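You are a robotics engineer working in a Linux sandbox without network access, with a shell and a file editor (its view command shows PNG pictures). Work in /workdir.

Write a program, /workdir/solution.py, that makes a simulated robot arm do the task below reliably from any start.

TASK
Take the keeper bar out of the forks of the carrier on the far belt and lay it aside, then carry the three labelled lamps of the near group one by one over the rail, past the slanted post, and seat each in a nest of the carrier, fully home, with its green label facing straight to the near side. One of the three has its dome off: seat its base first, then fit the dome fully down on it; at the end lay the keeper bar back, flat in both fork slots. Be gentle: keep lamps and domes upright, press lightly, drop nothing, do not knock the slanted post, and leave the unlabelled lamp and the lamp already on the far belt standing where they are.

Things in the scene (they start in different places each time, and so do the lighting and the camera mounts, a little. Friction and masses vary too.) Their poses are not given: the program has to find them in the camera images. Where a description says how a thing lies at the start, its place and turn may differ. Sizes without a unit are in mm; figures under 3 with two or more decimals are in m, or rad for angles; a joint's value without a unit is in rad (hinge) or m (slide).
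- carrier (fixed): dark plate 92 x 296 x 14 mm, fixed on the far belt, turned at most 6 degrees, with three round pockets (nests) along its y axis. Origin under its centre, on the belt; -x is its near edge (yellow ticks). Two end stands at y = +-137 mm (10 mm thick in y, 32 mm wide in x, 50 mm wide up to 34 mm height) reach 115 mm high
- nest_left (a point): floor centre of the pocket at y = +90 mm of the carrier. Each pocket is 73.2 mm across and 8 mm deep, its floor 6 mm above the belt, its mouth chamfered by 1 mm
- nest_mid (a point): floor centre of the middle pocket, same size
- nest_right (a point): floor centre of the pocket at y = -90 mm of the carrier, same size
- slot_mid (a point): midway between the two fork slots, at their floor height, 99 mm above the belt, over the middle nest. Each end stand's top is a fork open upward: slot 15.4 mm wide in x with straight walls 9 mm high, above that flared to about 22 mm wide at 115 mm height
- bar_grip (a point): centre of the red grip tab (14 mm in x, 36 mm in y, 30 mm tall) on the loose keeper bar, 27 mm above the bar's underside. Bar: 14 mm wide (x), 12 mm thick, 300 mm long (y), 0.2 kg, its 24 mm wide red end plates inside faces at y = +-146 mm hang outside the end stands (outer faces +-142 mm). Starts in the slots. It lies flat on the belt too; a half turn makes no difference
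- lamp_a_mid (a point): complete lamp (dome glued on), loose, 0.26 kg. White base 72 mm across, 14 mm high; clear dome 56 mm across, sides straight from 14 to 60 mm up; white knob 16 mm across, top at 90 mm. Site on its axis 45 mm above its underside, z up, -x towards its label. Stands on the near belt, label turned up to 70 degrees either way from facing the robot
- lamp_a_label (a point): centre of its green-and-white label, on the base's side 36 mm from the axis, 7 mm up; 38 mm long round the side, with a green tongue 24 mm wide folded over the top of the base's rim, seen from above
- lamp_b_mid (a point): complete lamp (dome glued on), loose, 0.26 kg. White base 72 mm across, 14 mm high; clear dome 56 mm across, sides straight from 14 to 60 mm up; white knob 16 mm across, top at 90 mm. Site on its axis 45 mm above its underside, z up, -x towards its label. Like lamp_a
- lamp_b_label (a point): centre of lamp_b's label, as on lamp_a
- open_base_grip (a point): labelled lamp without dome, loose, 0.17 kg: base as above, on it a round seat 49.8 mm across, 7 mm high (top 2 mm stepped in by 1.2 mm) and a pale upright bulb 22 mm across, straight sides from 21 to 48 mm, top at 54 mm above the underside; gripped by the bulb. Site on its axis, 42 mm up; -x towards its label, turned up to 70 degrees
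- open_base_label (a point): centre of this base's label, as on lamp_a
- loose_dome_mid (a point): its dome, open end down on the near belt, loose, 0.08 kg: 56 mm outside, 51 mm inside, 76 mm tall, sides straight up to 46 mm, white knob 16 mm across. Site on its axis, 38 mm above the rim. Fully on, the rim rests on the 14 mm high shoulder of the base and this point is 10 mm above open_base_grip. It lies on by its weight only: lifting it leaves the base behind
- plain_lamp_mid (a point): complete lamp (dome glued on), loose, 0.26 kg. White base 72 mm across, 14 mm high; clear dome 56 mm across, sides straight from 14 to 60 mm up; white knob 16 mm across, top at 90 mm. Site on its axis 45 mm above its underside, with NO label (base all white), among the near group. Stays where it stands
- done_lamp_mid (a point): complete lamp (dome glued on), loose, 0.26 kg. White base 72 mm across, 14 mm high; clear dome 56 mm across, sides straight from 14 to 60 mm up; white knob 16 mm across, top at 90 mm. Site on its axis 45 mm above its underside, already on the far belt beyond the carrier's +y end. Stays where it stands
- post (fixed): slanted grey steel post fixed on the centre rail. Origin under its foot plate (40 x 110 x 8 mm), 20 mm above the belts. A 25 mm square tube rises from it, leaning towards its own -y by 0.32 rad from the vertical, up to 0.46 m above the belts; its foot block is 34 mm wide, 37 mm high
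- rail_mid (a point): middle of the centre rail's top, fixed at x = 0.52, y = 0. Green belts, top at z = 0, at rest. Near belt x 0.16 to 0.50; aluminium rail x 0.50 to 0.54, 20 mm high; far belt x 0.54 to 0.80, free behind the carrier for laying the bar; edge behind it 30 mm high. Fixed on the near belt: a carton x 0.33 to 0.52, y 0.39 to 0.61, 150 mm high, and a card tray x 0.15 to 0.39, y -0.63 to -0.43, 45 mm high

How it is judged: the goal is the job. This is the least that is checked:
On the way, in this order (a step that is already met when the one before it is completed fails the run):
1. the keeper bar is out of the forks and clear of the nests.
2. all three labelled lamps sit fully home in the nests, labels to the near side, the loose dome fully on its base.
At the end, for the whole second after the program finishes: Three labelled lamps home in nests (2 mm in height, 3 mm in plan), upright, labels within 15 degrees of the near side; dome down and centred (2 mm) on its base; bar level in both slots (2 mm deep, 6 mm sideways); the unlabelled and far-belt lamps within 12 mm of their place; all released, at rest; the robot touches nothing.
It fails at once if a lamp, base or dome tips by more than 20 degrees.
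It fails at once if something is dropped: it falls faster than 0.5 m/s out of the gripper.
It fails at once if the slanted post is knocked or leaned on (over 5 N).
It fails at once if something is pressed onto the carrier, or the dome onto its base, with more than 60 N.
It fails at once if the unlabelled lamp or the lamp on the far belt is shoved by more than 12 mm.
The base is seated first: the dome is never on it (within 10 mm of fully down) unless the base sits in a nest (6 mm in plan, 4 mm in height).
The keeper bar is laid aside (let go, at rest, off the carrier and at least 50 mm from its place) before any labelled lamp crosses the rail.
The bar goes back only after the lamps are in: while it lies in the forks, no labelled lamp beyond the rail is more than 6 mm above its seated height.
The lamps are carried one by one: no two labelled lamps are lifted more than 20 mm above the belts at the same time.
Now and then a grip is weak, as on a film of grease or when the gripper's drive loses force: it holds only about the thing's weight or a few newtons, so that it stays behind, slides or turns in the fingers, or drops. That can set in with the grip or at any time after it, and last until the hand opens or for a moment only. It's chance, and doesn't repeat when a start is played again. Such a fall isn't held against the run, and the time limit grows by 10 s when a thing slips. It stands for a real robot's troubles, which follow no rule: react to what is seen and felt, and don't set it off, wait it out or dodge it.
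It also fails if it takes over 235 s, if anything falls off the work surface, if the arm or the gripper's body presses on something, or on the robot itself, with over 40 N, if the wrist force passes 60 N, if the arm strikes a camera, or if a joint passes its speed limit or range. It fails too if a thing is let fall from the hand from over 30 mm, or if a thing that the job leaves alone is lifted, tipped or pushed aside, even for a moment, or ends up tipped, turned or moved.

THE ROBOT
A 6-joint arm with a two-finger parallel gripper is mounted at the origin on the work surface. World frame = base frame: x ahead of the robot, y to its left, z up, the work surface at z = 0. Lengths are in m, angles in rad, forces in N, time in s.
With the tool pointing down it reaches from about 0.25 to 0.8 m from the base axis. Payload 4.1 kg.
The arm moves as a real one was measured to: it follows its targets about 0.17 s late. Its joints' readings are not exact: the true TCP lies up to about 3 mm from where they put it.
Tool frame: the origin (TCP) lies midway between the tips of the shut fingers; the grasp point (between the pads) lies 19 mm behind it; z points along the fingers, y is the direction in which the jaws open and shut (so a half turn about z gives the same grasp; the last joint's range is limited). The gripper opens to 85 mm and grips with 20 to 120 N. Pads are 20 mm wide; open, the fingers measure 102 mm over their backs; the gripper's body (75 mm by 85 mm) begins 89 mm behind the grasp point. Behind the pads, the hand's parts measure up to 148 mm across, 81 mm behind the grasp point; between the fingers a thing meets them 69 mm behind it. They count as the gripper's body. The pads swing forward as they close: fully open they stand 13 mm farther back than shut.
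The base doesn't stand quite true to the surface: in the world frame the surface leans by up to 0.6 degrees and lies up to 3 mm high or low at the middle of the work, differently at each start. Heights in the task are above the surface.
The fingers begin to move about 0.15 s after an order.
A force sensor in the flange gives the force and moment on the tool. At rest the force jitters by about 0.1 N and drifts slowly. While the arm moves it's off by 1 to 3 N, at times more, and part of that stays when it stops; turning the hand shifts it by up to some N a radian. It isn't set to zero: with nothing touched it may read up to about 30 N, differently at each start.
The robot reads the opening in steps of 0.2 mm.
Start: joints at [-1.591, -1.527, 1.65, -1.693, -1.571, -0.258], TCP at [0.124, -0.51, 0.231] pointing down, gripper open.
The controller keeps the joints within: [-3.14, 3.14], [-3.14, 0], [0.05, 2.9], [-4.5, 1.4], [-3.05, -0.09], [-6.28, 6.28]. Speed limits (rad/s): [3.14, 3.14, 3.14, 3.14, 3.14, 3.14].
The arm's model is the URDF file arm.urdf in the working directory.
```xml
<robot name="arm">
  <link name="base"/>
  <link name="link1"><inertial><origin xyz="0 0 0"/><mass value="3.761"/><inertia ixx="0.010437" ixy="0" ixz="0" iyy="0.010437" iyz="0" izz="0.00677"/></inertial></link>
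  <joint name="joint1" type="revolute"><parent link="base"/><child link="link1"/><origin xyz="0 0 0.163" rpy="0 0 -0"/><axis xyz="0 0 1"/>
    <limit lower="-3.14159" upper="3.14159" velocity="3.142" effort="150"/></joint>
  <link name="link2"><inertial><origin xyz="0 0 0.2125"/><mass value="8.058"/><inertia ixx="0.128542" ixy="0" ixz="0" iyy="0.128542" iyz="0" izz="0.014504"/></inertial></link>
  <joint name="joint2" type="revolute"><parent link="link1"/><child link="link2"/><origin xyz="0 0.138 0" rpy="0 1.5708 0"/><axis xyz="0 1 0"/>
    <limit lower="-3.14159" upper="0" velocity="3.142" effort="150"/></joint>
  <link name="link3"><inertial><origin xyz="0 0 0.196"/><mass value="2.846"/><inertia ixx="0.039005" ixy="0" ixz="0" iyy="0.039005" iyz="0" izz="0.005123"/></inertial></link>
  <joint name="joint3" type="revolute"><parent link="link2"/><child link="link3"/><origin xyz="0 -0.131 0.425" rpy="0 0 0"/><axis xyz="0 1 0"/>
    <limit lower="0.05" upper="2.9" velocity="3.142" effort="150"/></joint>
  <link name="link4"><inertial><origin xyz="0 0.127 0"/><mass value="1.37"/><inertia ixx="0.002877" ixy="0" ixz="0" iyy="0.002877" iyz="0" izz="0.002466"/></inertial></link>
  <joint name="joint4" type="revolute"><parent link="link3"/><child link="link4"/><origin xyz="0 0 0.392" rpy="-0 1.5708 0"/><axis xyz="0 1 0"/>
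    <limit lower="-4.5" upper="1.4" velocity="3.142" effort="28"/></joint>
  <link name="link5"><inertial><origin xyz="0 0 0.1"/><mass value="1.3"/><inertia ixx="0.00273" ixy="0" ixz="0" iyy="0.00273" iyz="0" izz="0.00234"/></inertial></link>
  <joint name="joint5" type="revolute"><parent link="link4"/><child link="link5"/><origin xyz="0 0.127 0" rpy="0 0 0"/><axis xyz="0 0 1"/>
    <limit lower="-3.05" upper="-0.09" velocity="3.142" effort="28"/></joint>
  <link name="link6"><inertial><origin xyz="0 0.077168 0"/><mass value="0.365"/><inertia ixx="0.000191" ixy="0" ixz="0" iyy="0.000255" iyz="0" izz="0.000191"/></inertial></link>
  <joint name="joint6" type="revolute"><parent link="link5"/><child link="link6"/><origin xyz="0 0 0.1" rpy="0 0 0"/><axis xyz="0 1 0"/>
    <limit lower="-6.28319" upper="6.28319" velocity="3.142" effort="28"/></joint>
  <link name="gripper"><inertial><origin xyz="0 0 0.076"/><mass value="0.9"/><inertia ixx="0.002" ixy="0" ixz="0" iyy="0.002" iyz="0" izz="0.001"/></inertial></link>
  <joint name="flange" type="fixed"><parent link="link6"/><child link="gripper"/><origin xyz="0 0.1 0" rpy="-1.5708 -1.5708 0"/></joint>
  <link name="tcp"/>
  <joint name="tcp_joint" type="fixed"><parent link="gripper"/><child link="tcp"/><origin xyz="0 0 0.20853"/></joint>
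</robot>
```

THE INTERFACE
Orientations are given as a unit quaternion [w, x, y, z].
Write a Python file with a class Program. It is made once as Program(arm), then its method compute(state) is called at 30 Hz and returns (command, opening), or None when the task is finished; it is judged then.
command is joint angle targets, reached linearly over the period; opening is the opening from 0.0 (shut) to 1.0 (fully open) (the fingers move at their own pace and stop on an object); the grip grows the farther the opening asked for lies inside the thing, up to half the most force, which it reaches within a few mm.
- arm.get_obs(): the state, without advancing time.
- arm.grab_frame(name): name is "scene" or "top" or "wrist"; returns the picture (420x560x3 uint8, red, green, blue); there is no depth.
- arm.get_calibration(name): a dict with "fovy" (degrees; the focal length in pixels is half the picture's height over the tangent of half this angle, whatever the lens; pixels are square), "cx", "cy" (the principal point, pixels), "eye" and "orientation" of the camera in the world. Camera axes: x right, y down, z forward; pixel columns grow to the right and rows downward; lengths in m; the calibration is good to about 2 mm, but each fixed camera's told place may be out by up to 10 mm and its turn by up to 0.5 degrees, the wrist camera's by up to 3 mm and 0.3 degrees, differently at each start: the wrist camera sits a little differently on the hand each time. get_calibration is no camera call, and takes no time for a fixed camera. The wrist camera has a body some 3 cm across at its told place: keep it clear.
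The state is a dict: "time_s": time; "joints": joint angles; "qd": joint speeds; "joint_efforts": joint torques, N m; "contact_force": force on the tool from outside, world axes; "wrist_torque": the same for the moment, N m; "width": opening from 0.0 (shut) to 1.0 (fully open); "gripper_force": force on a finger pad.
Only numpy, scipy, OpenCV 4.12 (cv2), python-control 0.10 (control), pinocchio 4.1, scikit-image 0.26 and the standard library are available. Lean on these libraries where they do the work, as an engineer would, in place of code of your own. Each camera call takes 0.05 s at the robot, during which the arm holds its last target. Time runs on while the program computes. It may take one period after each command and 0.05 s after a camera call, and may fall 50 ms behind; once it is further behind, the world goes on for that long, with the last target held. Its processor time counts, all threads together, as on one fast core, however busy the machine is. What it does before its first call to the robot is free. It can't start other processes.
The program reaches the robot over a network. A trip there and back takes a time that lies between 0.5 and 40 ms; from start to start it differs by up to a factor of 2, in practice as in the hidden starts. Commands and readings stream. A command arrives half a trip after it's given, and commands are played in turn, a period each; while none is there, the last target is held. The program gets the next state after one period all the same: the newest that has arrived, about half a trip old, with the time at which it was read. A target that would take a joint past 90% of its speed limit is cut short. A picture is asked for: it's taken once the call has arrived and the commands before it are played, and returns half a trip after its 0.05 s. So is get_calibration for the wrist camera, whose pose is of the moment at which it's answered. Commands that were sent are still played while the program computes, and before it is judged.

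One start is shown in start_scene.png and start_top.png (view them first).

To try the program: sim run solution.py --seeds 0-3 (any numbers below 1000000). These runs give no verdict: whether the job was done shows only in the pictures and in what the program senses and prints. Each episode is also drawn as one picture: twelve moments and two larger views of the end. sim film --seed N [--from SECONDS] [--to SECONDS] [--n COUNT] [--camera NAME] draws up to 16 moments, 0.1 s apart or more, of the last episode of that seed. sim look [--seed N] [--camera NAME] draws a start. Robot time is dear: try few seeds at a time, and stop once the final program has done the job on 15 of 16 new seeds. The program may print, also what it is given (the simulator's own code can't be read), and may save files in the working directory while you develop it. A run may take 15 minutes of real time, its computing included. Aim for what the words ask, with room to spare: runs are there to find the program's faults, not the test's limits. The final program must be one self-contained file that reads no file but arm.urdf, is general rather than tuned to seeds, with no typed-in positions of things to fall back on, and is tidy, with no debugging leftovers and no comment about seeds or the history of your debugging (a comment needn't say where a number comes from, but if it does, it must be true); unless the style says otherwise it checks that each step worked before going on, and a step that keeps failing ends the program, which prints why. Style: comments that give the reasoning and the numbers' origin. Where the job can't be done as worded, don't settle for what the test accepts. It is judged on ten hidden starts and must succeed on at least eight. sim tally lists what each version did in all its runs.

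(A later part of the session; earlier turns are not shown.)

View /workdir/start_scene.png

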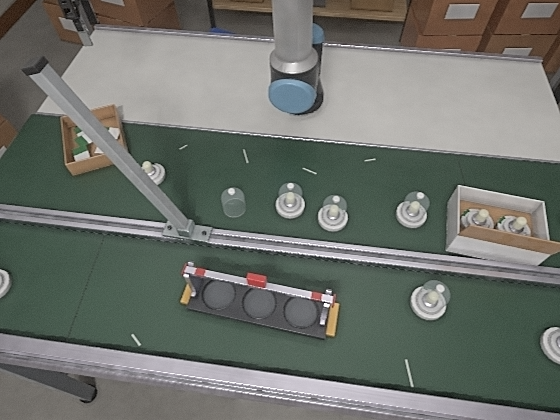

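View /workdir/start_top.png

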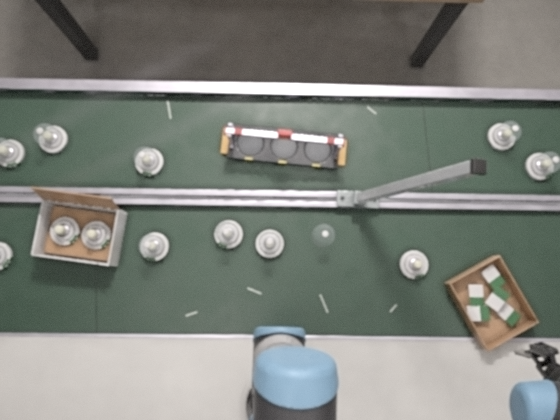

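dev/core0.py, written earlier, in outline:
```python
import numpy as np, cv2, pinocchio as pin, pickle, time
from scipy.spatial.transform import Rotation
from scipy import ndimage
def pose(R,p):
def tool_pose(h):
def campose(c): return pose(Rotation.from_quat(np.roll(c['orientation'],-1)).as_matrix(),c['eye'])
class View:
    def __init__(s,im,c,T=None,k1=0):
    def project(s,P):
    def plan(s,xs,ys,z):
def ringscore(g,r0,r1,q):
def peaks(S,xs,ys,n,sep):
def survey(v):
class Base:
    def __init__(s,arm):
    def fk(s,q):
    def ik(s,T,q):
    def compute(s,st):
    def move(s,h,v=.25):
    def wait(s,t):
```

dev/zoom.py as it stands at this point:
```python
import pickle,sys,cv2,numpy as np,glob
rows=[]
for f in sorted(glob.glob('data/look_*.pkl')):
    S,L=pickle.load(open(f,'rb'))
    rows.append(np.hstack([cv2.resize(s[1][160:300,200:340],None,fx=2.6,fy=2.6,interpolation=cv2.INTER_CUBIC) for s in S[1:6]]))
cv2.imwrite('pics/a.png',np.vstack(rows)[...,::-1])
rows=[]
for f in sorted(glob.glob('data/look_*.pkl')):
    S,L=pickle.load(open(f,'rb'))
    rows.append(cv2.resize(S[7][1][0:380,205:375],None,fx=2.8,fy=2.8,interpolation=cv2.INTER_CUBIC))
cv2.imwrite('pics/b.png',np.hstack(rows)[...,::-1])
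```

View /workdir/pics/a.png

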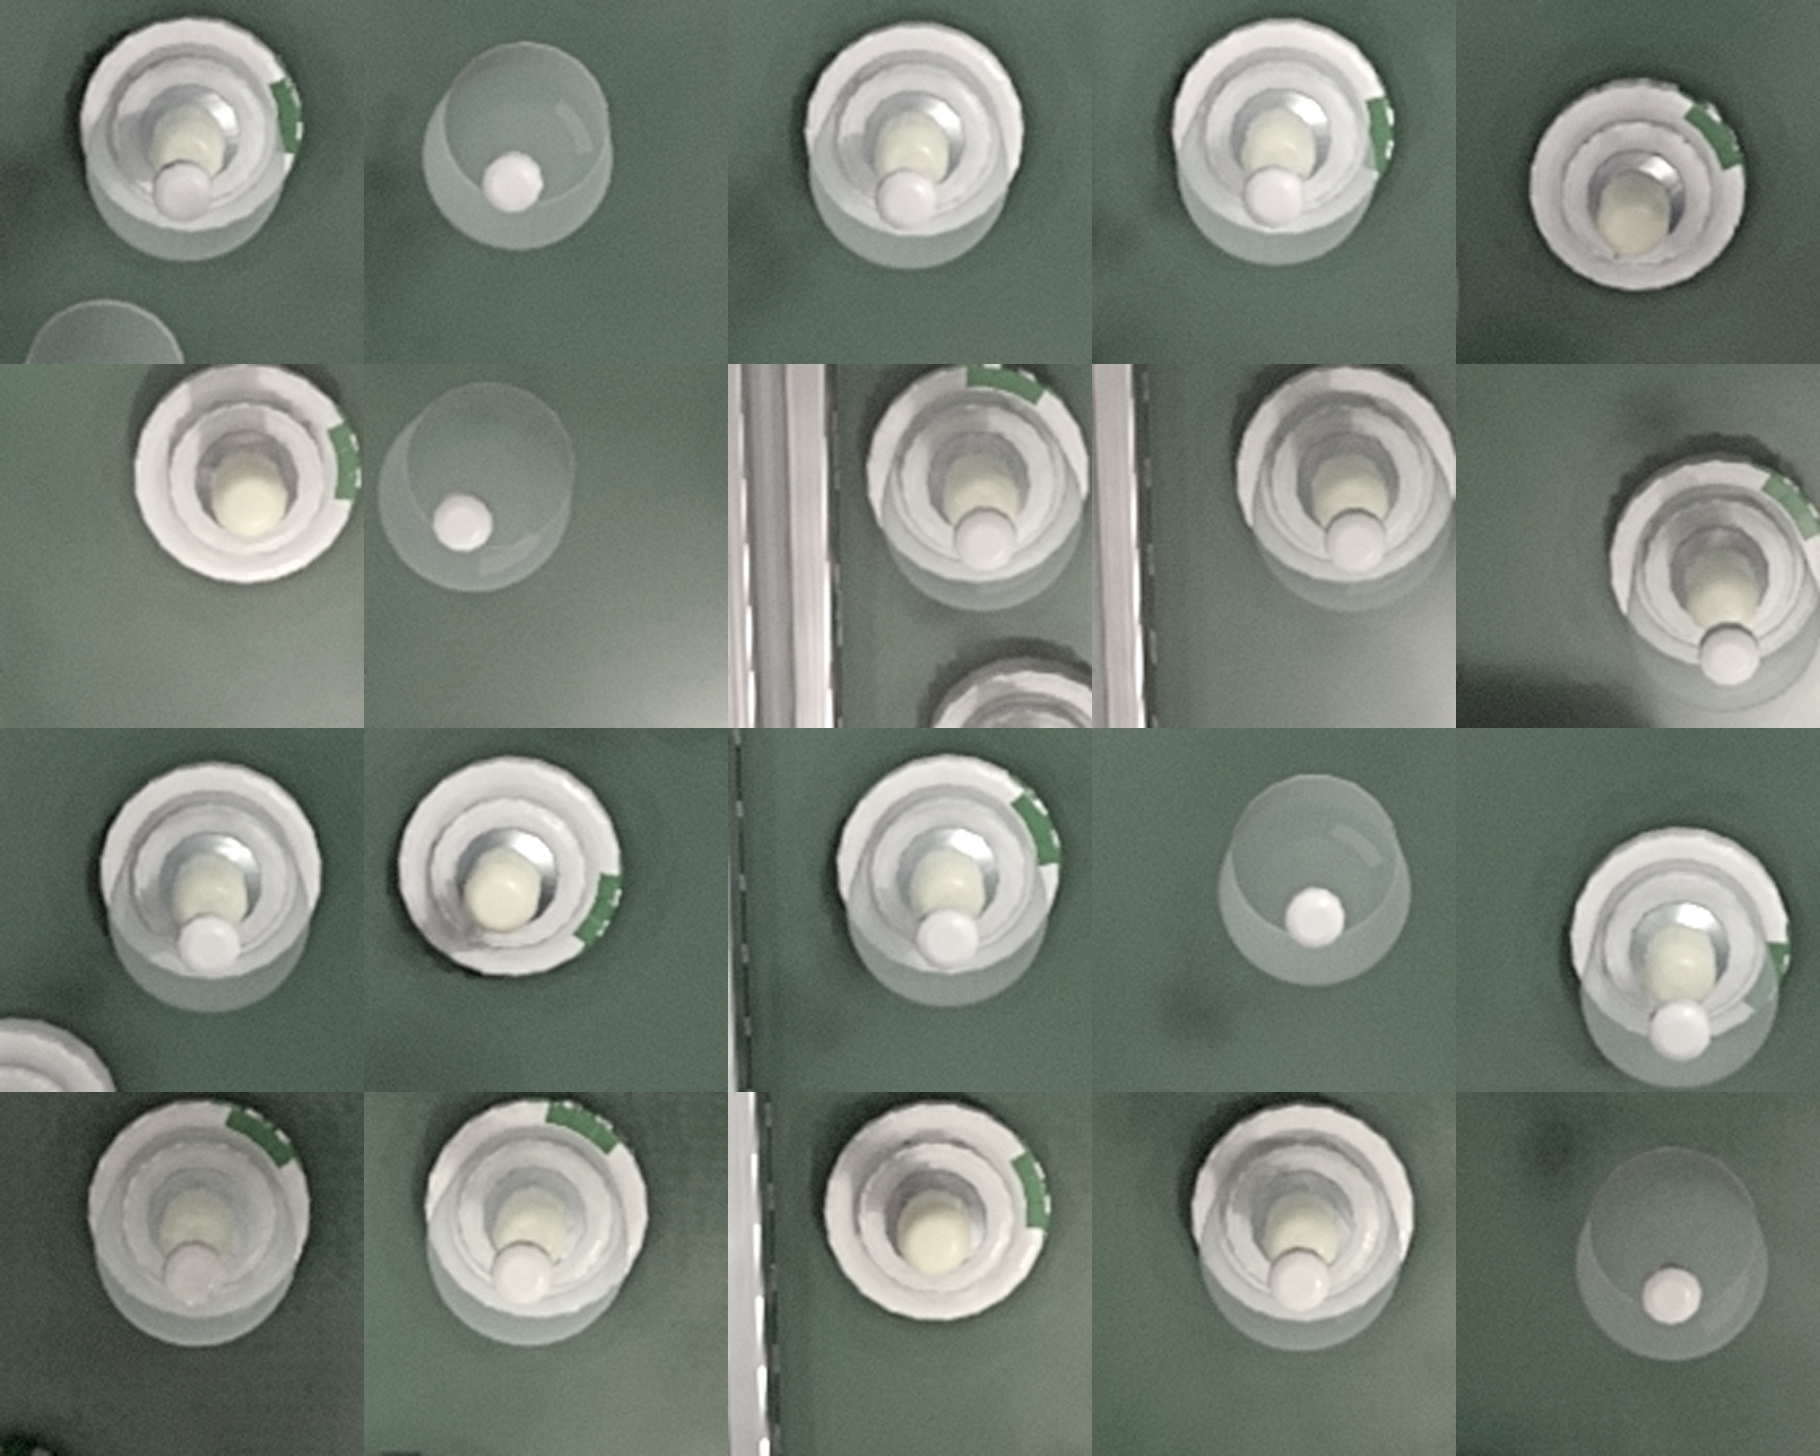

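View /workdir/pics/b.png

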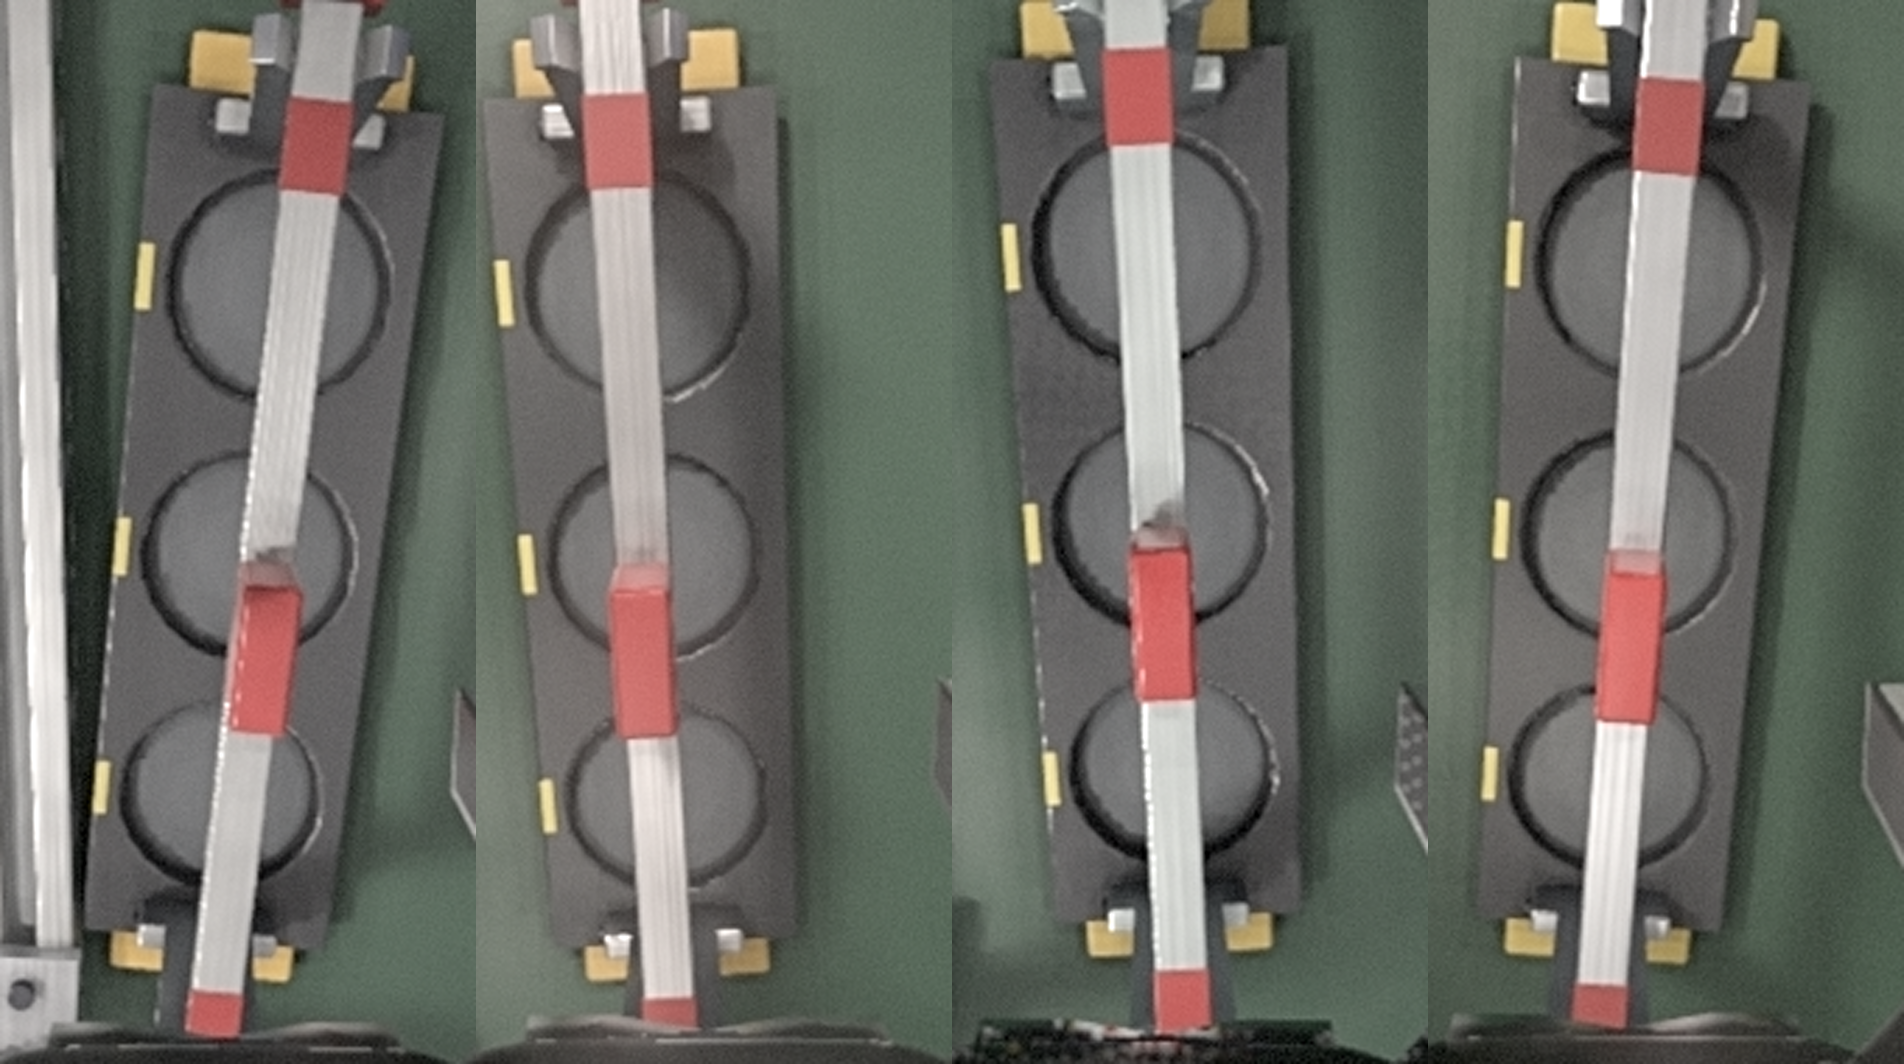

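```bash
cd /workdir; cat > dev/ba.py <<'E'
from core0 import *
import glob
from scipy.optimize import least_squares
np.set_printoptions(precision=3,suppress=True,linewidth=200)
def blobs(im):
    f=im.astype('f4');y=np.minimum(f[...,0],f[...,1])-f[...,2]
    m=(y>0.2*f[...,1])&(y>25)
    n,lab,st,cen=cv2.connectedComponentsWithStats(m.astype('u1'));o=[]
    for i in range(1,n):
        if 25<st[i,4]<250:
            mm=cv2.dilate((lab==i).astype('u1'),np.ones((5,5)))>0
            w=np.clip(y-8,0,None)*mm;o.append(ndimage.center_of_mass(w)[::-1])
    return np.array(o).reshape(-1,2)
def X(p): return pose(Rotation.from_rotvec(p[3:6]).as_matrix(),p[:3])
tick=np.array([[-.043,y,.014] for y in(-.09,0,.09)])
tr=lambda T,P:P@T[:3,:3].T+T[:3,3]
A=np.arange(72)*2*np.pi/72;U=np.c_[np.cos(A),np.sin(A),0*A]
def edges(v,P,Q,reach):
    uv=v.project(P);n=v.project(Q)-uv;n/=np.linalg.norm(n,axis=1)[:,None]
    s=np.arange(-reach-1,reach+1.01,.25);g=uv[:,None]+s[None,:,None]*n[:,None]
    pr=cv2.remap(v.g,g[...,0].astype('f4'),g[...,1].astype('f4'),cv2.INTER_CUBIC)
    d=-ndimage.gaussian_filter1d(pr,2.5,axis=1,order=1)[:,4:-4]*4;k=d.argmax(1)
    ok=(k>0)&(k<d.shape[1]-1)&(d.max(1)>3)&(uv[:,1]>5)&(uv[:,0]>5)&(uv[:,0]<555)&((uv[:,1]<238)|((abs(uv[:,0]-280)<75)&(uv[:,1]<355)))
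    return uv+s[4:-4][k][:,None]*n,n,ok
def base(p,eye,r,zl=.002,zh=.013):
    P=p+U*r;z=np.where(((eye-P)*U).sum(1)>0,zl,zh);P[:,2]+=z;return P
for f in sorted(glob.glob('data/look_*.pkl')):
    S,L=pickle.load(open(f,'rb'));Ls,K,B=survey(View(*S[0][1:3]))
    V=[View(s[1],s[2]) for s in S[1:]]
    for v in V: v.T0=v.T.copy();v.b=blobs(v.im);v.g=cv2.cvtColor(v.im,cv2.COLOR_RGB2GRAY).astype('f4')
    v=V[10];d=np.c_[(v.b-v.c)/v.f,np.ones(len(v.b))]@v.T[:3,:3].T;W=v.T[:3,3]+d*((.014-v.T[2,3])/d[:,2:]);W=W[abs(W[:,1]-B[0,1])<.12];W=W[np.argsort(W[:,1])]
    yaw=np.arctan2(W[0,0]-W[2,0],W[2,1]-W[0,1])
    lamps=[]
    for l in Ls[:4]:
        v=min(V[:5],key=lambda v:np.linalg.norm(v.project(np.r_[l[:2],0])-v.c))
        xs=l[0]+np.arange(-.08,.08,.002);ys=l[1]+np.arange(-.08,.08,.002)
        lamps+=list(peaks(ringscore(np.log(v.plan(xs,ys,.012).min(-1)+5),17,19,4),xs,ys,1,.1)[0,:2])+[0]
    p=np.r_[np.zeros(6),W[1,0]+.043*np.cos(yaw),W[1,1]+.043*np.sin(yaw),0,0,0,yaw, 0,-.043,.0335,.036,lamps,0,0]
    def setv(p):
        for v in V: v.T=v.T0@X(p);v.k1=p[12];v.f=367.69*(1+p[-1])
    def models(p,v):
        C=X(p[6:12]);o=[]
        for y in(-.09,0,.09):
            o.append(tr(C,[0,y,.006]+U*p[14]))
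        for i in range(4):o.append(base(p[16+3*i:19+3*i],v.T0[:3,3],p[15]))
        return o
    for it,reach in enumerate((0,5,3,2,1.5)):
        setv(p);obs=[]
        for v in V:
            uv=v.project(tr(X(p[6:12]),tick));t=[]
            for j in range(3):
                if len(v.b) and 15<uv[j,1] and 15<uv[j,0]<545 and (uv[j,1]<232 or abs(uv[j,0]-280)<65 and uv[j,1]<345):
                    e=np.linalg.norm(v.b-uv[j],axis=1)
                    if e.min()<(16 if it==0 else 3):t.append((j,v.b[e.argmin()]))
            E=[edges(v,P,P+U*.001,min(reach,2) if i<3 else reach) for i,P in enumerate(models(p,v))] if it else []
            obs.append((t,E))
        def res(p,parts=False):
            setv(p);tick[:,0]=p[13];a=[];b=[[]];c=[[]]
            for v,(t,E) in zip(V,obs):
                uv=v.project(tr(X(p[6:12]),tick))
                a+=[uv[j]-u for j,u in t]
                for i,(P,(u,n,ok)) in enumerate(zip(models(p,v),E)):(b if i<3 else c).append(((v.project(P)-u)*n).sum(1)[ok])
            a,b,c=map(np.concatenate,(a,b,c))
            if parts:return a,b,c
            return np.r_[a,a,a,a,b,c,p[:3]/.01,p[3:6]/.02,(p[13]+.043)/.01,(p[14]-.0335)/.01,(p[15]-.036)/.01,p[-2:]*1e4,(p[16:28]-lamps)]
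        p=least_squares(res,p,loss='cauchy' if it else 'linear',f_scale=.4,x_scale='jac',max_nfev=15).x
    a,b,c=res(p,True)
    print(f,'cam',p[:3]*1e3,np.degrees(p[3:6]),'car',p[6:9]*1e3,np.degrees(p[9:12]),'k1 %.4f'%p[12],p[13:16]*1e3,'z',p[18:28:3]*1e3,[ (len(x),round(np.median(abs(x))*1.48,2)) for x in(a,b,c)])
E
time python3 dev/ba.py
```

```text
data/look_0.29266.pkl cam [-2.778  0.07   0.018] [ 0.449  0.139 -0.587] car [599.78    6.411  -3.233] [ 0.261  0.682 -5.298] k1 -0.0325 [-43.449  33.581  34.5  ] z [ 3.053  7.611  4.426 20.409] [(28, np.float64(0.25)), (963, np.float64(0.46)), (649, np.float64(0.61))]
data/look_0.31495.pkl cam [-1.111 -0.196 -0.044] [-0.009 -0.035 -0.476] car [622.599 -39.043  -9.943] [-1.382 14.195  3.103] k1 0.0119 [-44.583  32.361  35.612] z [-1.42  -1.677  0.389 -6.927] [(32, np.float64(0.36)), (728, np.float64(0.78)), (962, np.float64(0.37))]
data/look_0.32956.pkl cam [-0.131 -1.541 -0.306] [-0.032  0.108 -0.634] car [628.381  14.231   0.086] [0.264 0.047 3.351] k1 -0.0072 [-43.364  33.667  35.647] z [ 0.998  1.761  0.509 -0.27 ] [(28, np.float64(0.2)), (975, np.float64(0.38)), (677, np.float64(0.38))]
data/look_0.33930.pkl cam [ 3.09  -0.168 -0.037] [ 0.428 -0.119 -0.408] car [655.181 -31.27    2.939] [-0.234 -7.965 -3.973] k1 0.0181 [-43.526  32.61   35.601] z [-1.241 -1.272 -2.943 -1.315] [(28, np.float64(0.21)), (748, np.float64(0.89)), (661, np.float64(0.44))]

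real	0m16.832s
user	0m56.934s
sys	0m0.168s
```

```bash
cd /workdir; export OMP_NUM_THREADS=1 OPENBLAS_NUM_THREADS=1; sed -i 's/p\[-2:\]\*1e4,(p\[16:28\]-lamps)\]/p[-2:]*1e4,(p[16:28]-lamps),np.tile(p[9:11]\/.05,40),p[18:28:3]\/.01]/; s/(0,5,3,2,1.5)/(0,7,5,3,2,1.5)/' dev/ba.py; cat >> dev/ba.py <<'E'
    print([ (np.round(np.mean([v.project(tr(X(p[6:12]),tick))[j]-u for j,u in t],0),2) if t else None) for v,(t,E) in zip(V,obs)])
    ims=[]
    for v in V:
        im=cv2.resize(v.im,None,fx=3,fy=3,interpolation=cv2.INTER_CUBIC)
        for P in models(p,v)+[tr(X(p[6:12]),tick)]:
            for u in v.project(P):
                if abs(u).max()<999: cv2.circle(im,tuple(np.round(u*3+1).astype(int)),1,(255,0,255),-1)
        ims.append(im)
    cv2.imwrite('pics/ba_%s.png'%f[-9:-4],np.hstack([ims[2][:1100,:1000],ims[6][:1100,:1100]])[...,::-1])
E
time python3 dev/ba.py
```

View /workdir/pics/ba_29266.png

```text
data/look_0.29266.pkl cam [-0.827 -2.256 -3.407] [ 0.011 -0.156 -0.62 ] car [599.858   6.431  -0.879] [-0.278  0.121 -5.314] k1 -0.0015 [-43.549  33.591  35.567] z [ -1.805  11.36   -0.618 -22.494] [(30, np.float64(0.26)), (1039, np.float64(0.41)), (649, np.float64(0.55))]
[None, None, array([-0.01, -0.77]), array([-0.23,  0.18]), None, None, array([-0.02,  0.  ]), array([ 0.04, -0.04]), None, array([ 0.17, -0.09]), array([ 0.22, -0.25]), array([-0.12, -0.06])]
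data/look_0.31495.pkl cam [-1.356 -0.193 -1.03 ] [-0.057  0.008 -0.505] car [626.282 -38.183  -1.171] [0.029 0.632 3.36 ] k1 0.0082 [-43.591  33.632  35.609] z [-0.068 -0.234  1.522 -5.271] [(32, np.float64(0.15)), (979, np.float64(0.61)), (959, np.float64(0.37))]
[None, array([ 0.18, -1.05]), array([ 0.05, -0.09]), array([-0.4 ,  0.08]), None, None, array([ 0.07, -0.1 ]), array([ 0.06, -0.15]), None, array([-0.04,  0.01]), array([ 0.16, -0.07]), array([-0.03, -0.06])]
data/look_0.32956.pkl cam [-0.094 -1.751  0.291] [-0.045  0.103 -0.638] car [628.392  14.24   -0.491] [0.228 0.023 3.354] k1 -0.0073 [-43.37   33.655  35.643] z [ 0.478  1.102 -0.077 -0.847] [(28, np.float64(0.19)), (975, np.float64(0.38)), (677, np.float64(0.38))]
[None, None, array([-0.2 , -0.42]), array([-1.18,  0.4 ]), None, None, array([-0.01,  0.13]), array([0.04, 0.17]), None, None, array([-0.01, -0.22]), array([-0.09,  0.  ])]
data/look_0.33930.pkl cam [ 0.425 -1.837 -0.845] [ 0.043  0.33  -0.302] car [653.767 -30.772  -1.481] [ 0.68   0.106 -3.964] k1 0.0011 [-43.331  33.588  35.592] z [ 0.245  0.026 -1.317  0.482] [(28, np.float64(0.12)), (945, np.float64(0.39)), (679, np.float64(0.42))]
[None, array([ 0.7 , -0.69]), array([-0.36, -0.22]), None, None, None, array([ 0.04, -0.14]), array([ 0.12, -0.03]), None, None, array([ 0.17, -0.12]), array([ 0.02, -0.07])]

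real	0m17.647s
user	0m17.597s
sys	0m0.235s
```

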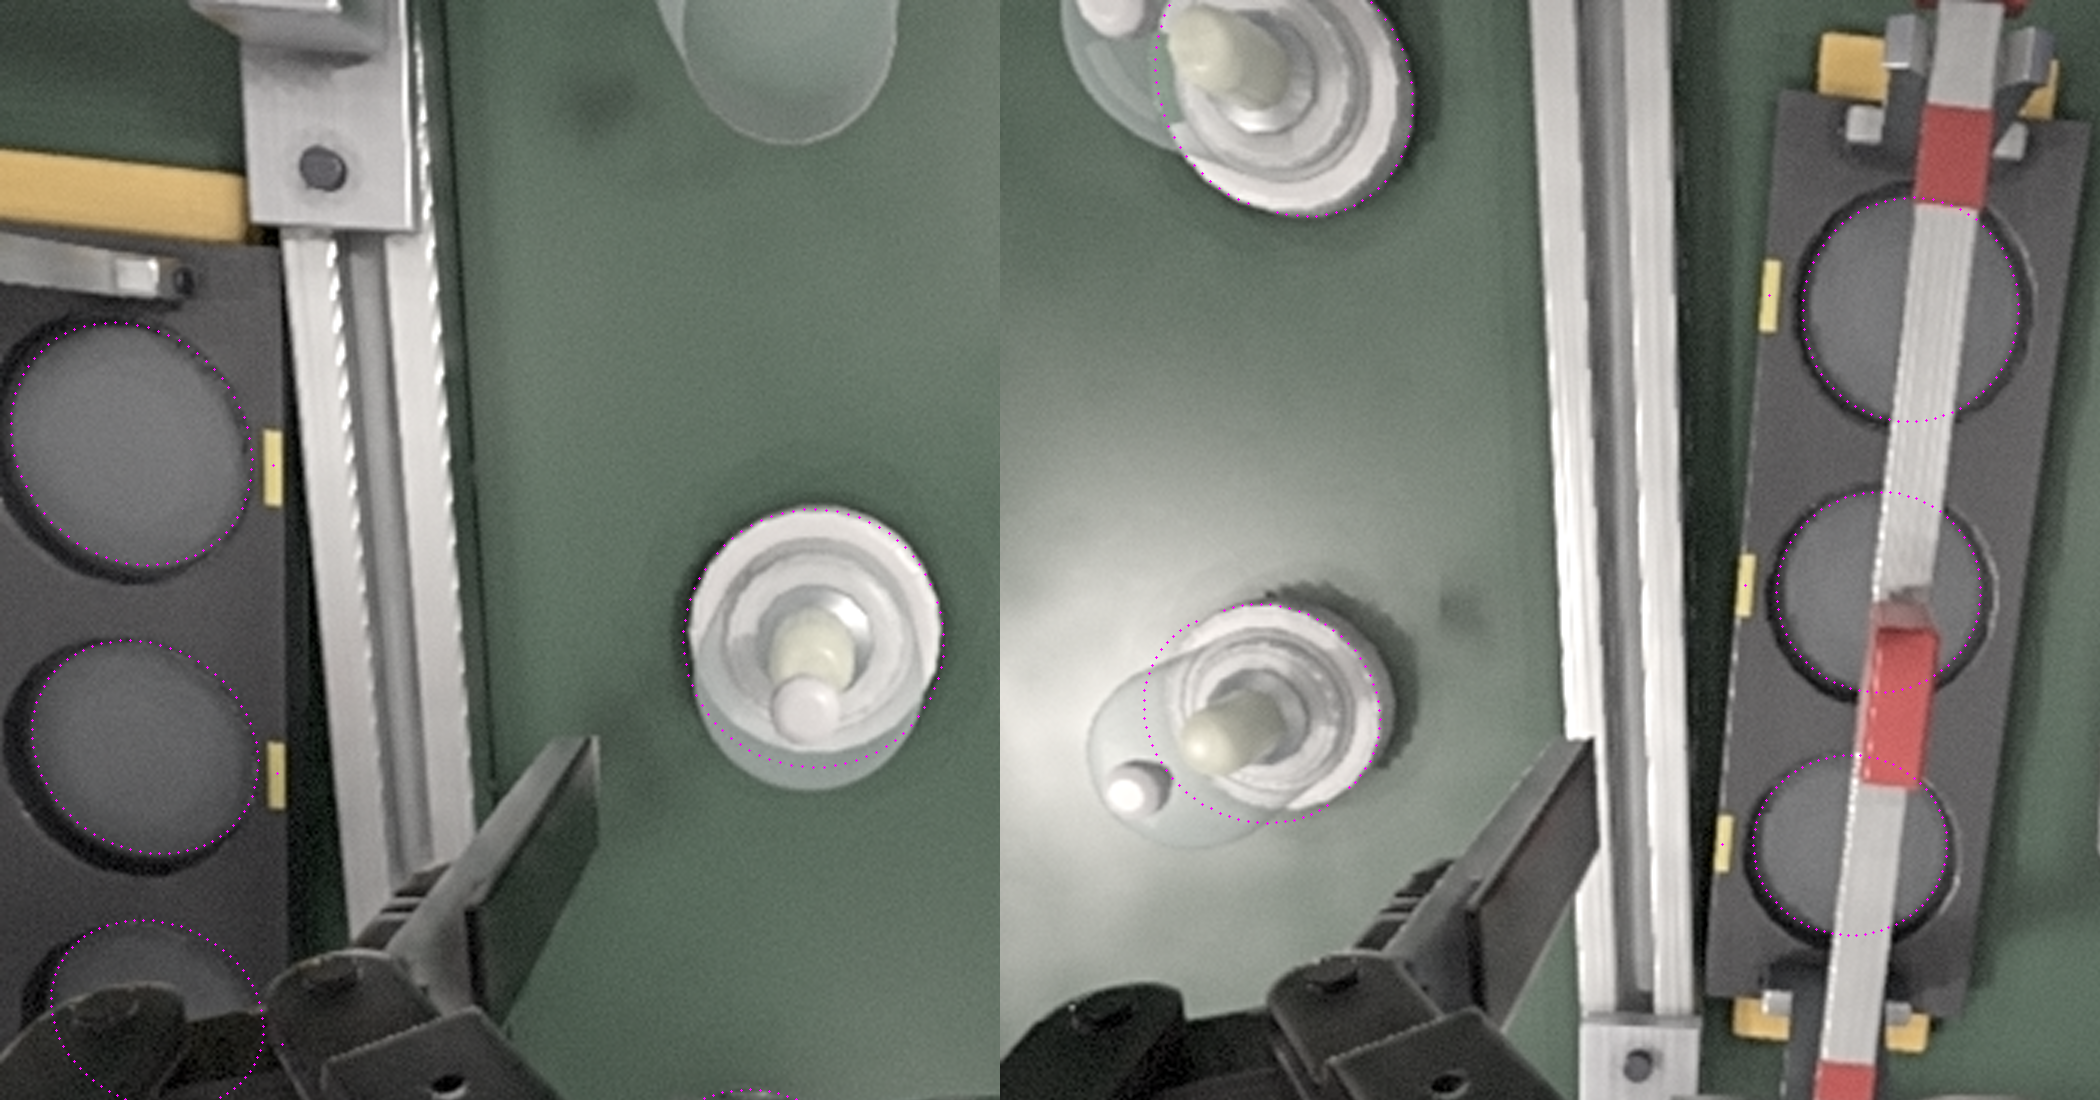

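```bash
cd /workdir; export OMP_NUM_THREADS=1 OPENBLAS_NUM_THREADS=1; python3 -c "import matplotlib; print('mpl')"; cat > dev/t2.py <<'E'
from core0 import *
np.set_printoptions(precision=3,suppress=True,linewidth=200)
S,L=pickle.load(open('data/look_0.33930.pkl','rb'))
for l in L[::20]: print('%.2f'%l['time_s'],l['h'][:4],l['tcp'][:3,3],l['contact_force'],l['wrist_torque'])
for l in L[52:90]: print('%.3f'%l['time_s'],l['h'][:3]*1e3,l['tcp'][:3,3]*1e3,abs(l['qd']).max().round(3))
def sample(v,ch,P):
    uv=v.project(P).astype('f4').reshape(-1,P.shape[-2],2);return cv2.remap(ch,uv[...,0],uv[...,1],cv2.INTER_LINEAR,borderMode=cv2.BORDER_REPLICATE).reshape(P.shape[:-1])
ims=[]
for i in range(12):
    d=pickle.load(open('data/start%d.pkl'%i,'rb'));v=View(*d['top']);f=cv2.GaussianBlur(v.im.astype('f4'),(0,0),.7)
    gr=(f[...,1]-(f[...,0]+f[...,2])/2)/(f[...,1]+5);t=time.time()
    x,y,a=[g.ravel() for g in np.meshgrid(np.arange(.5,.541,.004),np.arange(-.3,-.1,.003),np.radians(np.arange(-24,24.1,1.5)))]
    foot=np.c_[x,y,0*x+.02][:,None];ax=np.c_[np.sin(a)*np.tan(.32),-np.cos(a)*np.tan(.32),0*a+1][:,None]
    P=foot+ax*np.linspace(.08,.44,10)[:,None];s=lambda P:sample(v,gr,P).mean(1);ex,ey=np.eye(3)[:2]
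    side=lambda P,e:s(P+e*.018)-s(P+e*.008)
    sc=side(P,ex)+side(P,-ex)+side(P[:,-1:]+ex*np.array([[-.005],[0],[.005]]),-ey)
    k=sc.argmax();print(i,x[k].round(3),y[k].round(3),np.degrees(a[k]).round(1),sc[k],P[k,-1],time.time()-t)
    for n in('top','scene'):
        w=View(*d[n]);im=w.im.copy()
        for u in w.project(foot[k]+ax[k]*np.linspace(0,.44,12)[:,None]):cv2.circle(im,tuple(np.round(u).astype(int)),1,(255,0,255),-1)
        ims.append(im[20:260,300:540] if n=='top' else im[20:260,:240])
cv2.imwrite('pics/a.png',np.vstack([np.hstack(ims[i:i+6]) for i in range(0,24,6)])[...,::-1])
E
python3 dev/t2.py
```

View /workdir/pics/a.png

```text
mpl
0.00 [ 0.124 -0.51   0.231 -1.333] [ 0.124 -0.51   0.231] [ 2.752 13.902  8.102] [-0.15   0.318 -0.485]
0.82 [ 0.13  -0.504  0.23  -1.342] [ 0.124 -0.51   0.231] [ 1.943 13.621  7.807] [-0.181  0.364 -0.481]
1.48 [ 0.233 -0.411  0.212 -1.481] [ 0.202 -0.44   0.217] [ 2.187 13.266  7.802] [-0.125  0.304 -0.476]
2.15 [ 0.301 -0.348  0.198 -1.571] [ 0.295 -0.354  0.201] [ 3.66  14.993  8.27 ] [-0.037  0.218 -0.452]
2.82 [ 0.332 -0.26   0.125 -1.571] [ 0.328 -0.272  0.135] [ 2.956 15.383  6.426] [ 0.016  0.248 -0.453]
3.58 [ 0.341 -0.241  0.125 -1.571] [ 0.333 -0.257  0.125] [ 2.54  13.715  7.867] [-0.211  0.327 -0.45 ]
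4.24 [ 0.39  -0.136  0.125 -1.571] [ 0.386 -0.146  0.125] [ 3.151 15.955  8.44 ] [ 0.046  0.227 -0.465]
5.00 [ 0.4   -0.111  0.125 -1.571] [ 0.392 -0.131  0.125] [ 2.145 13.304  8.239] [-0.196  0.338 -0.465]
5.67 [ 0.444 -0.004  0.125 -1.571] [ 0.44  -0.014  0.125] [ 3.305 15.736  7.756] [ 0.036  0.23  -0.447]
6.42 [ 0.437  0.016  0.125 -1.571] [ 0.443 -0.     0.125] [ 3.002 13.227  7.747] [-0.186  0.258 -0.476]
7.09 [ 0.389  0.156  0.125 -1.571] [0.401 0.122 0.125] [ 2.391 14.946  7.628] [-0.062  0.305 -0.456]
7.76 [ 0.382  0.176  0.125 -1.571] [0.382 0.176 0.125] [ 2.755 14.216  7.846] [-0.101  0.284 -0.456]
8.52 [ 0.331  0.281  0.125 -1.571] [0.35  0.244 0.125] [ 3.547 14.183  7.705] [-0.091  0.29  -0.451]
9.18 [ 0.322  0.3    0.125 -1.571] [0.322 0.3   0.125] [ 3.332 13.575  8.058] [-0.095  0.301 -0.462]
9.94 [ 0.331  0.282  0.125 -1.102] [0.327 0.289 0.125] [ 1.925 13.701  7.912] [-0.153  0.34  -0.5  ]
10.61 [0.352 0.238 0.125 0.   ] [0.346 0.25  0.125] [ 3.606 10.667  7.529] [-0.386  0.334 -0.291]
11.28 [0.373 0.194 0.125 1.102] [0.368 0.205 0.125] [ 6.598 10.46   8.314] [-0.515  0.116  0.281]
11.94 [0.382 0.176 0.125 1.571] [0.381 0.178 0.125] [ 8.554 11.518  7.642] [-0.455 -0.026  0.522]
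12.70 [0.389 0.17  0.126 1.571] [0.383 0.175 0.125] [ 8.244 12.017  8.127] [-0.411  0.006  0.523]
13.37 [0.486 0.095 0.142 1.571] [0.454 0.121 0.137] [ 7.412 12.459  8.288] [-0.427  0.005  0.516]
14.03 [ 0.611 -0.001  0.163  1.571] [0.581 0.022 0.158] [ 7.576 11.657  7.056] [-0.458 -0.048  0.508]
14.70 [ 0.656 -0.036  0.17   1.571] [ 0.654 -0.035  0.17 ] [ 8.259 12.022  7.778] [-0.465 -0.078  0.519]
15.46 [0.656 0.016 0.17  1.571] [ 0.656 -0.02   0.17 ] [ 7.814 10.927  8.649] [-0.543 -0.025  0.505]
16.12 [0.656 0.044 0.17  1.571] [0.656 0.044 0.17 ] [ 8.24  11.424  8.01 ] [-0.42  -0.033  0.51 ]
16.88 [0.685 0.015 0.17  0.816] [0.673 0.027 0.17 ] [ 7.27  11.067  8.12 ] [-0.46   0.077  0.402]
17.55 [ 0.716 -0.016  0.17   0.   ] [ 0.712 -0.012  0.17 ] [ 4.978 10.595  7.431] [-0.47   0.239 -0.094]
18.31 [ 0.7   -0.016  0.17   0.   ] [ 0.715 -0.016  0.17 ] [ 4.786 10.45   7.851] [-0.435  0.182 -0.126]
18.98 [ 0.656 -0.016  0.17   0.   ] [ 0.657 -0.016  0.17 ] [ 4.123 10.454  7.721] [-0.435  0.3   -0.126]
19.73 [ 0.656 -0.018  0.17   0.304] [ 0.656 -0.017  0.17 ] [ 5.261 11.036  7.804] [-0.447  0.267 -0.062]
20.40 [ 0.656 -0.024  0.17   1.33 ] [ 0.656 -0.023  0.17 ] [ 7.443 11.075  7.729] [-0.483  0.077  0.365]
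21.07 [ 0.656 -0.032  0.17   2.483] [ 0.656 -0.03   0.17 ] [ 8.11  13.9    8.191] [-0.3   -0.09   0.516]
21.73 [ 0.656 -0.036  0.17   3.128] [ 0.656 -0.035  0.17 ] [ 7.789 15.837  7.32 ] [-0.119 -0.043  0.224]
22.49 [ 0.653 -0.036  0.17   3.142] [ 0.656 -0.036  0.17 ] [ 7.107 15.965  8.055] [-0.103 -0.047  0.184]
23.16 [ 0.596 -0.036  0.17   3.142] [ 0.598 -0.036  0.17 ] [ 7.042 15.552  7.967] [-0.104  0.008  0.162]
1.883 [ 290.658 -358.487  201.65 ] [ 269.386 -378.4    205.512] 0.57
1.917 [ 293.402 -355.995  201.165] [ 273.866 -374.283  204.714] 0.536
1.950 [ 295.706 -353.901  200.758] [ 278.052 -370.427  203.966] 0.501
1.983 [ 297.545 -352.231  200.434] [ 281.895 -366.861  203.272] 0.46
2.017 [ 298.891 -351.008  200.196] [ 285.408 -363.641  202.664] 0.42
2.050 [ 299.718 -350.256  200.05 ] [ 288.536 -360.768  202.142] 0.368
2.083 [ 300. -350.  200.] [ 291.256 -358.217  201.629] 0.317
2.117 [ 300.211 -349.407  199.506] [ 293.539 -356.075  201.207] 0.26
2.150 [ 300.815 -347.707  198.089] [ 295.382 -354.33   200.86 ] 0.203
2.183 [ 301.773 -345.015  195.845] [ 296.802 -352.968  200.547] 0.163
2.217 [ 303.041 -341.448  192.873] [ 297.94  -351.743  200.124] 0.138
2.250 [ 304.578 -337.123  189.27 ] [ 298.889 -350.352  199.339] 0.131
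2.283 [ 306.344 -332.157  185.131] [ 299.878 -348.631  198.176] 0.152
2.317 [ 308.296 -326.667  180.556] [ 300.95  -346.397  196.491] 0.206
2.350 [ 310.394 -320.768  175.64 ] [ 302.159 -343.543  194.23 ] 0.267
2.383 [ 312.595 -314.577  170.481] [ 303.529 -340.097  191.407] 0.32
2.417 [ 314.858 -308.212  165.177] [ 305.082 -336.042  188.067] 0.368
2.450 [ 317.142 -301.788  159.823] [ 306.828 -331.452  184.26 ] 0.409
2.483 [ 319.405 -295.423  154.519] [ 308.714 -326.376  180.038] 0.439
2.517 [ 321.606 -289.232  149.36 ] [ 310.727 -320.943  175.503] 0.461
2.550 [ 323.704 -283.333  144.444] [ 312.827 -315.207  170.717] 0.476
2.583 [ 325.656 -277.843  139.869] [ 314.984 -309.283  165.796] 0.477
2.617 [ 327.422 -272.877  135.73 ] [ 317.156 -303.305  160.803] 0.474
2.650 [ 328.959 -268.552  132.127] [ 319.289 -297.345  155.844] 0.458
2.683 [ 330.227 -264.985  129.155] [ 321.335 -291.528  151.003] 0.436
2.717 [ 331.185 -262.293  126.911] [ 323.272 -285.975  146.389] 0.405
2.750 [ 331.789 -260.593  125.494] [ 325.072 -280.779  142.105] 0.371
2.783 [ 332. -260.  125.] [ 326.673 -276.081  138.217] 0.321
2.817 [ 332. -260.  125.] [ 328.032 -271.985  134.852] 0.269
2.850 [ 332. -260.  125.] [ 329.138 -268.597  132.083] 0.211
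2.883 [ 332. -260.  125.] [ 329.976 -266.003  129.962] 0.16
2.917 [ 332. -260.  125.] [ 330.613 -264.126  128.452] 0.113
2.950 [ 332. -260.  125.] [ 331.03  -262.793  127.355] 0.08
2.983 [ 332. -260.  125.] [ 331.343 -261.906  126.628] 0.055
3.017 [ 332. -260.  125.] [ 331.58  -261.321  126.148] 0.037
3.050 [ 332. -260.  125.] [ 331.707 -260.881  125.766] 0.027
3.083 [ 332. -260.  125.] [ 331.804 -260.59   125.52 ] 0.015
3.117 [ 332. -260.  125.] [ 331.866 -260.394  125.347] 0.012
0 0.536 -0.18 -12.0 0.21851172 [ 0.506 -0.323  0.46 ] 0.0866246223449707
1 0.52 -0.201 -4.5 0.22332558 [ 0.509 -0.346  0.46 ] 0.0860285758972168
2 0.54 -0.192 -10.5 0.2378296 [ 0.513 -0.335  0.46 ] 0.07152366638183594
3 0.528 -0.219 -6.0 0.20053515 [ 0.513 -0.364  0.46 ] 0.07352566719055176
4 0.52 -0.192 -6.0 0.19134448 [ 0.505 -0.337  0.46 ] 0.0656583309173584
5 0.528 -0.174 -10.5 0.24420393 [ 0.501 -0.317  0.46 ] 0.07778453826904297
6 0.528 -0.216 -1.5 0.18656972 [ 0.524 -0.362  0.46 ] 0.06846880912780762
7 0.536 -0.204 -13.5 0.23404941 [ 0.502 -0.346  0.46 ] 0.07884454727172852
8 0.528 -0.204 -7.5 0.23071247 [ 0.509 -0.349  0.46 ] 0.06973147392272949
9 0.54 -0.195 -10.5 0.22896764 [ 0.513 -0.338  0.46 ] 0.07898688316345215
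10 0.528 -0.177 -7.5 0.22182888 [ 0.509 -0.322  0.46 ] 0.07314586639404297
11 0.52 -0.189 -7.5 0.23181699 [ 0.501 -0.334  0.46 ] 0.07283592224121094
```

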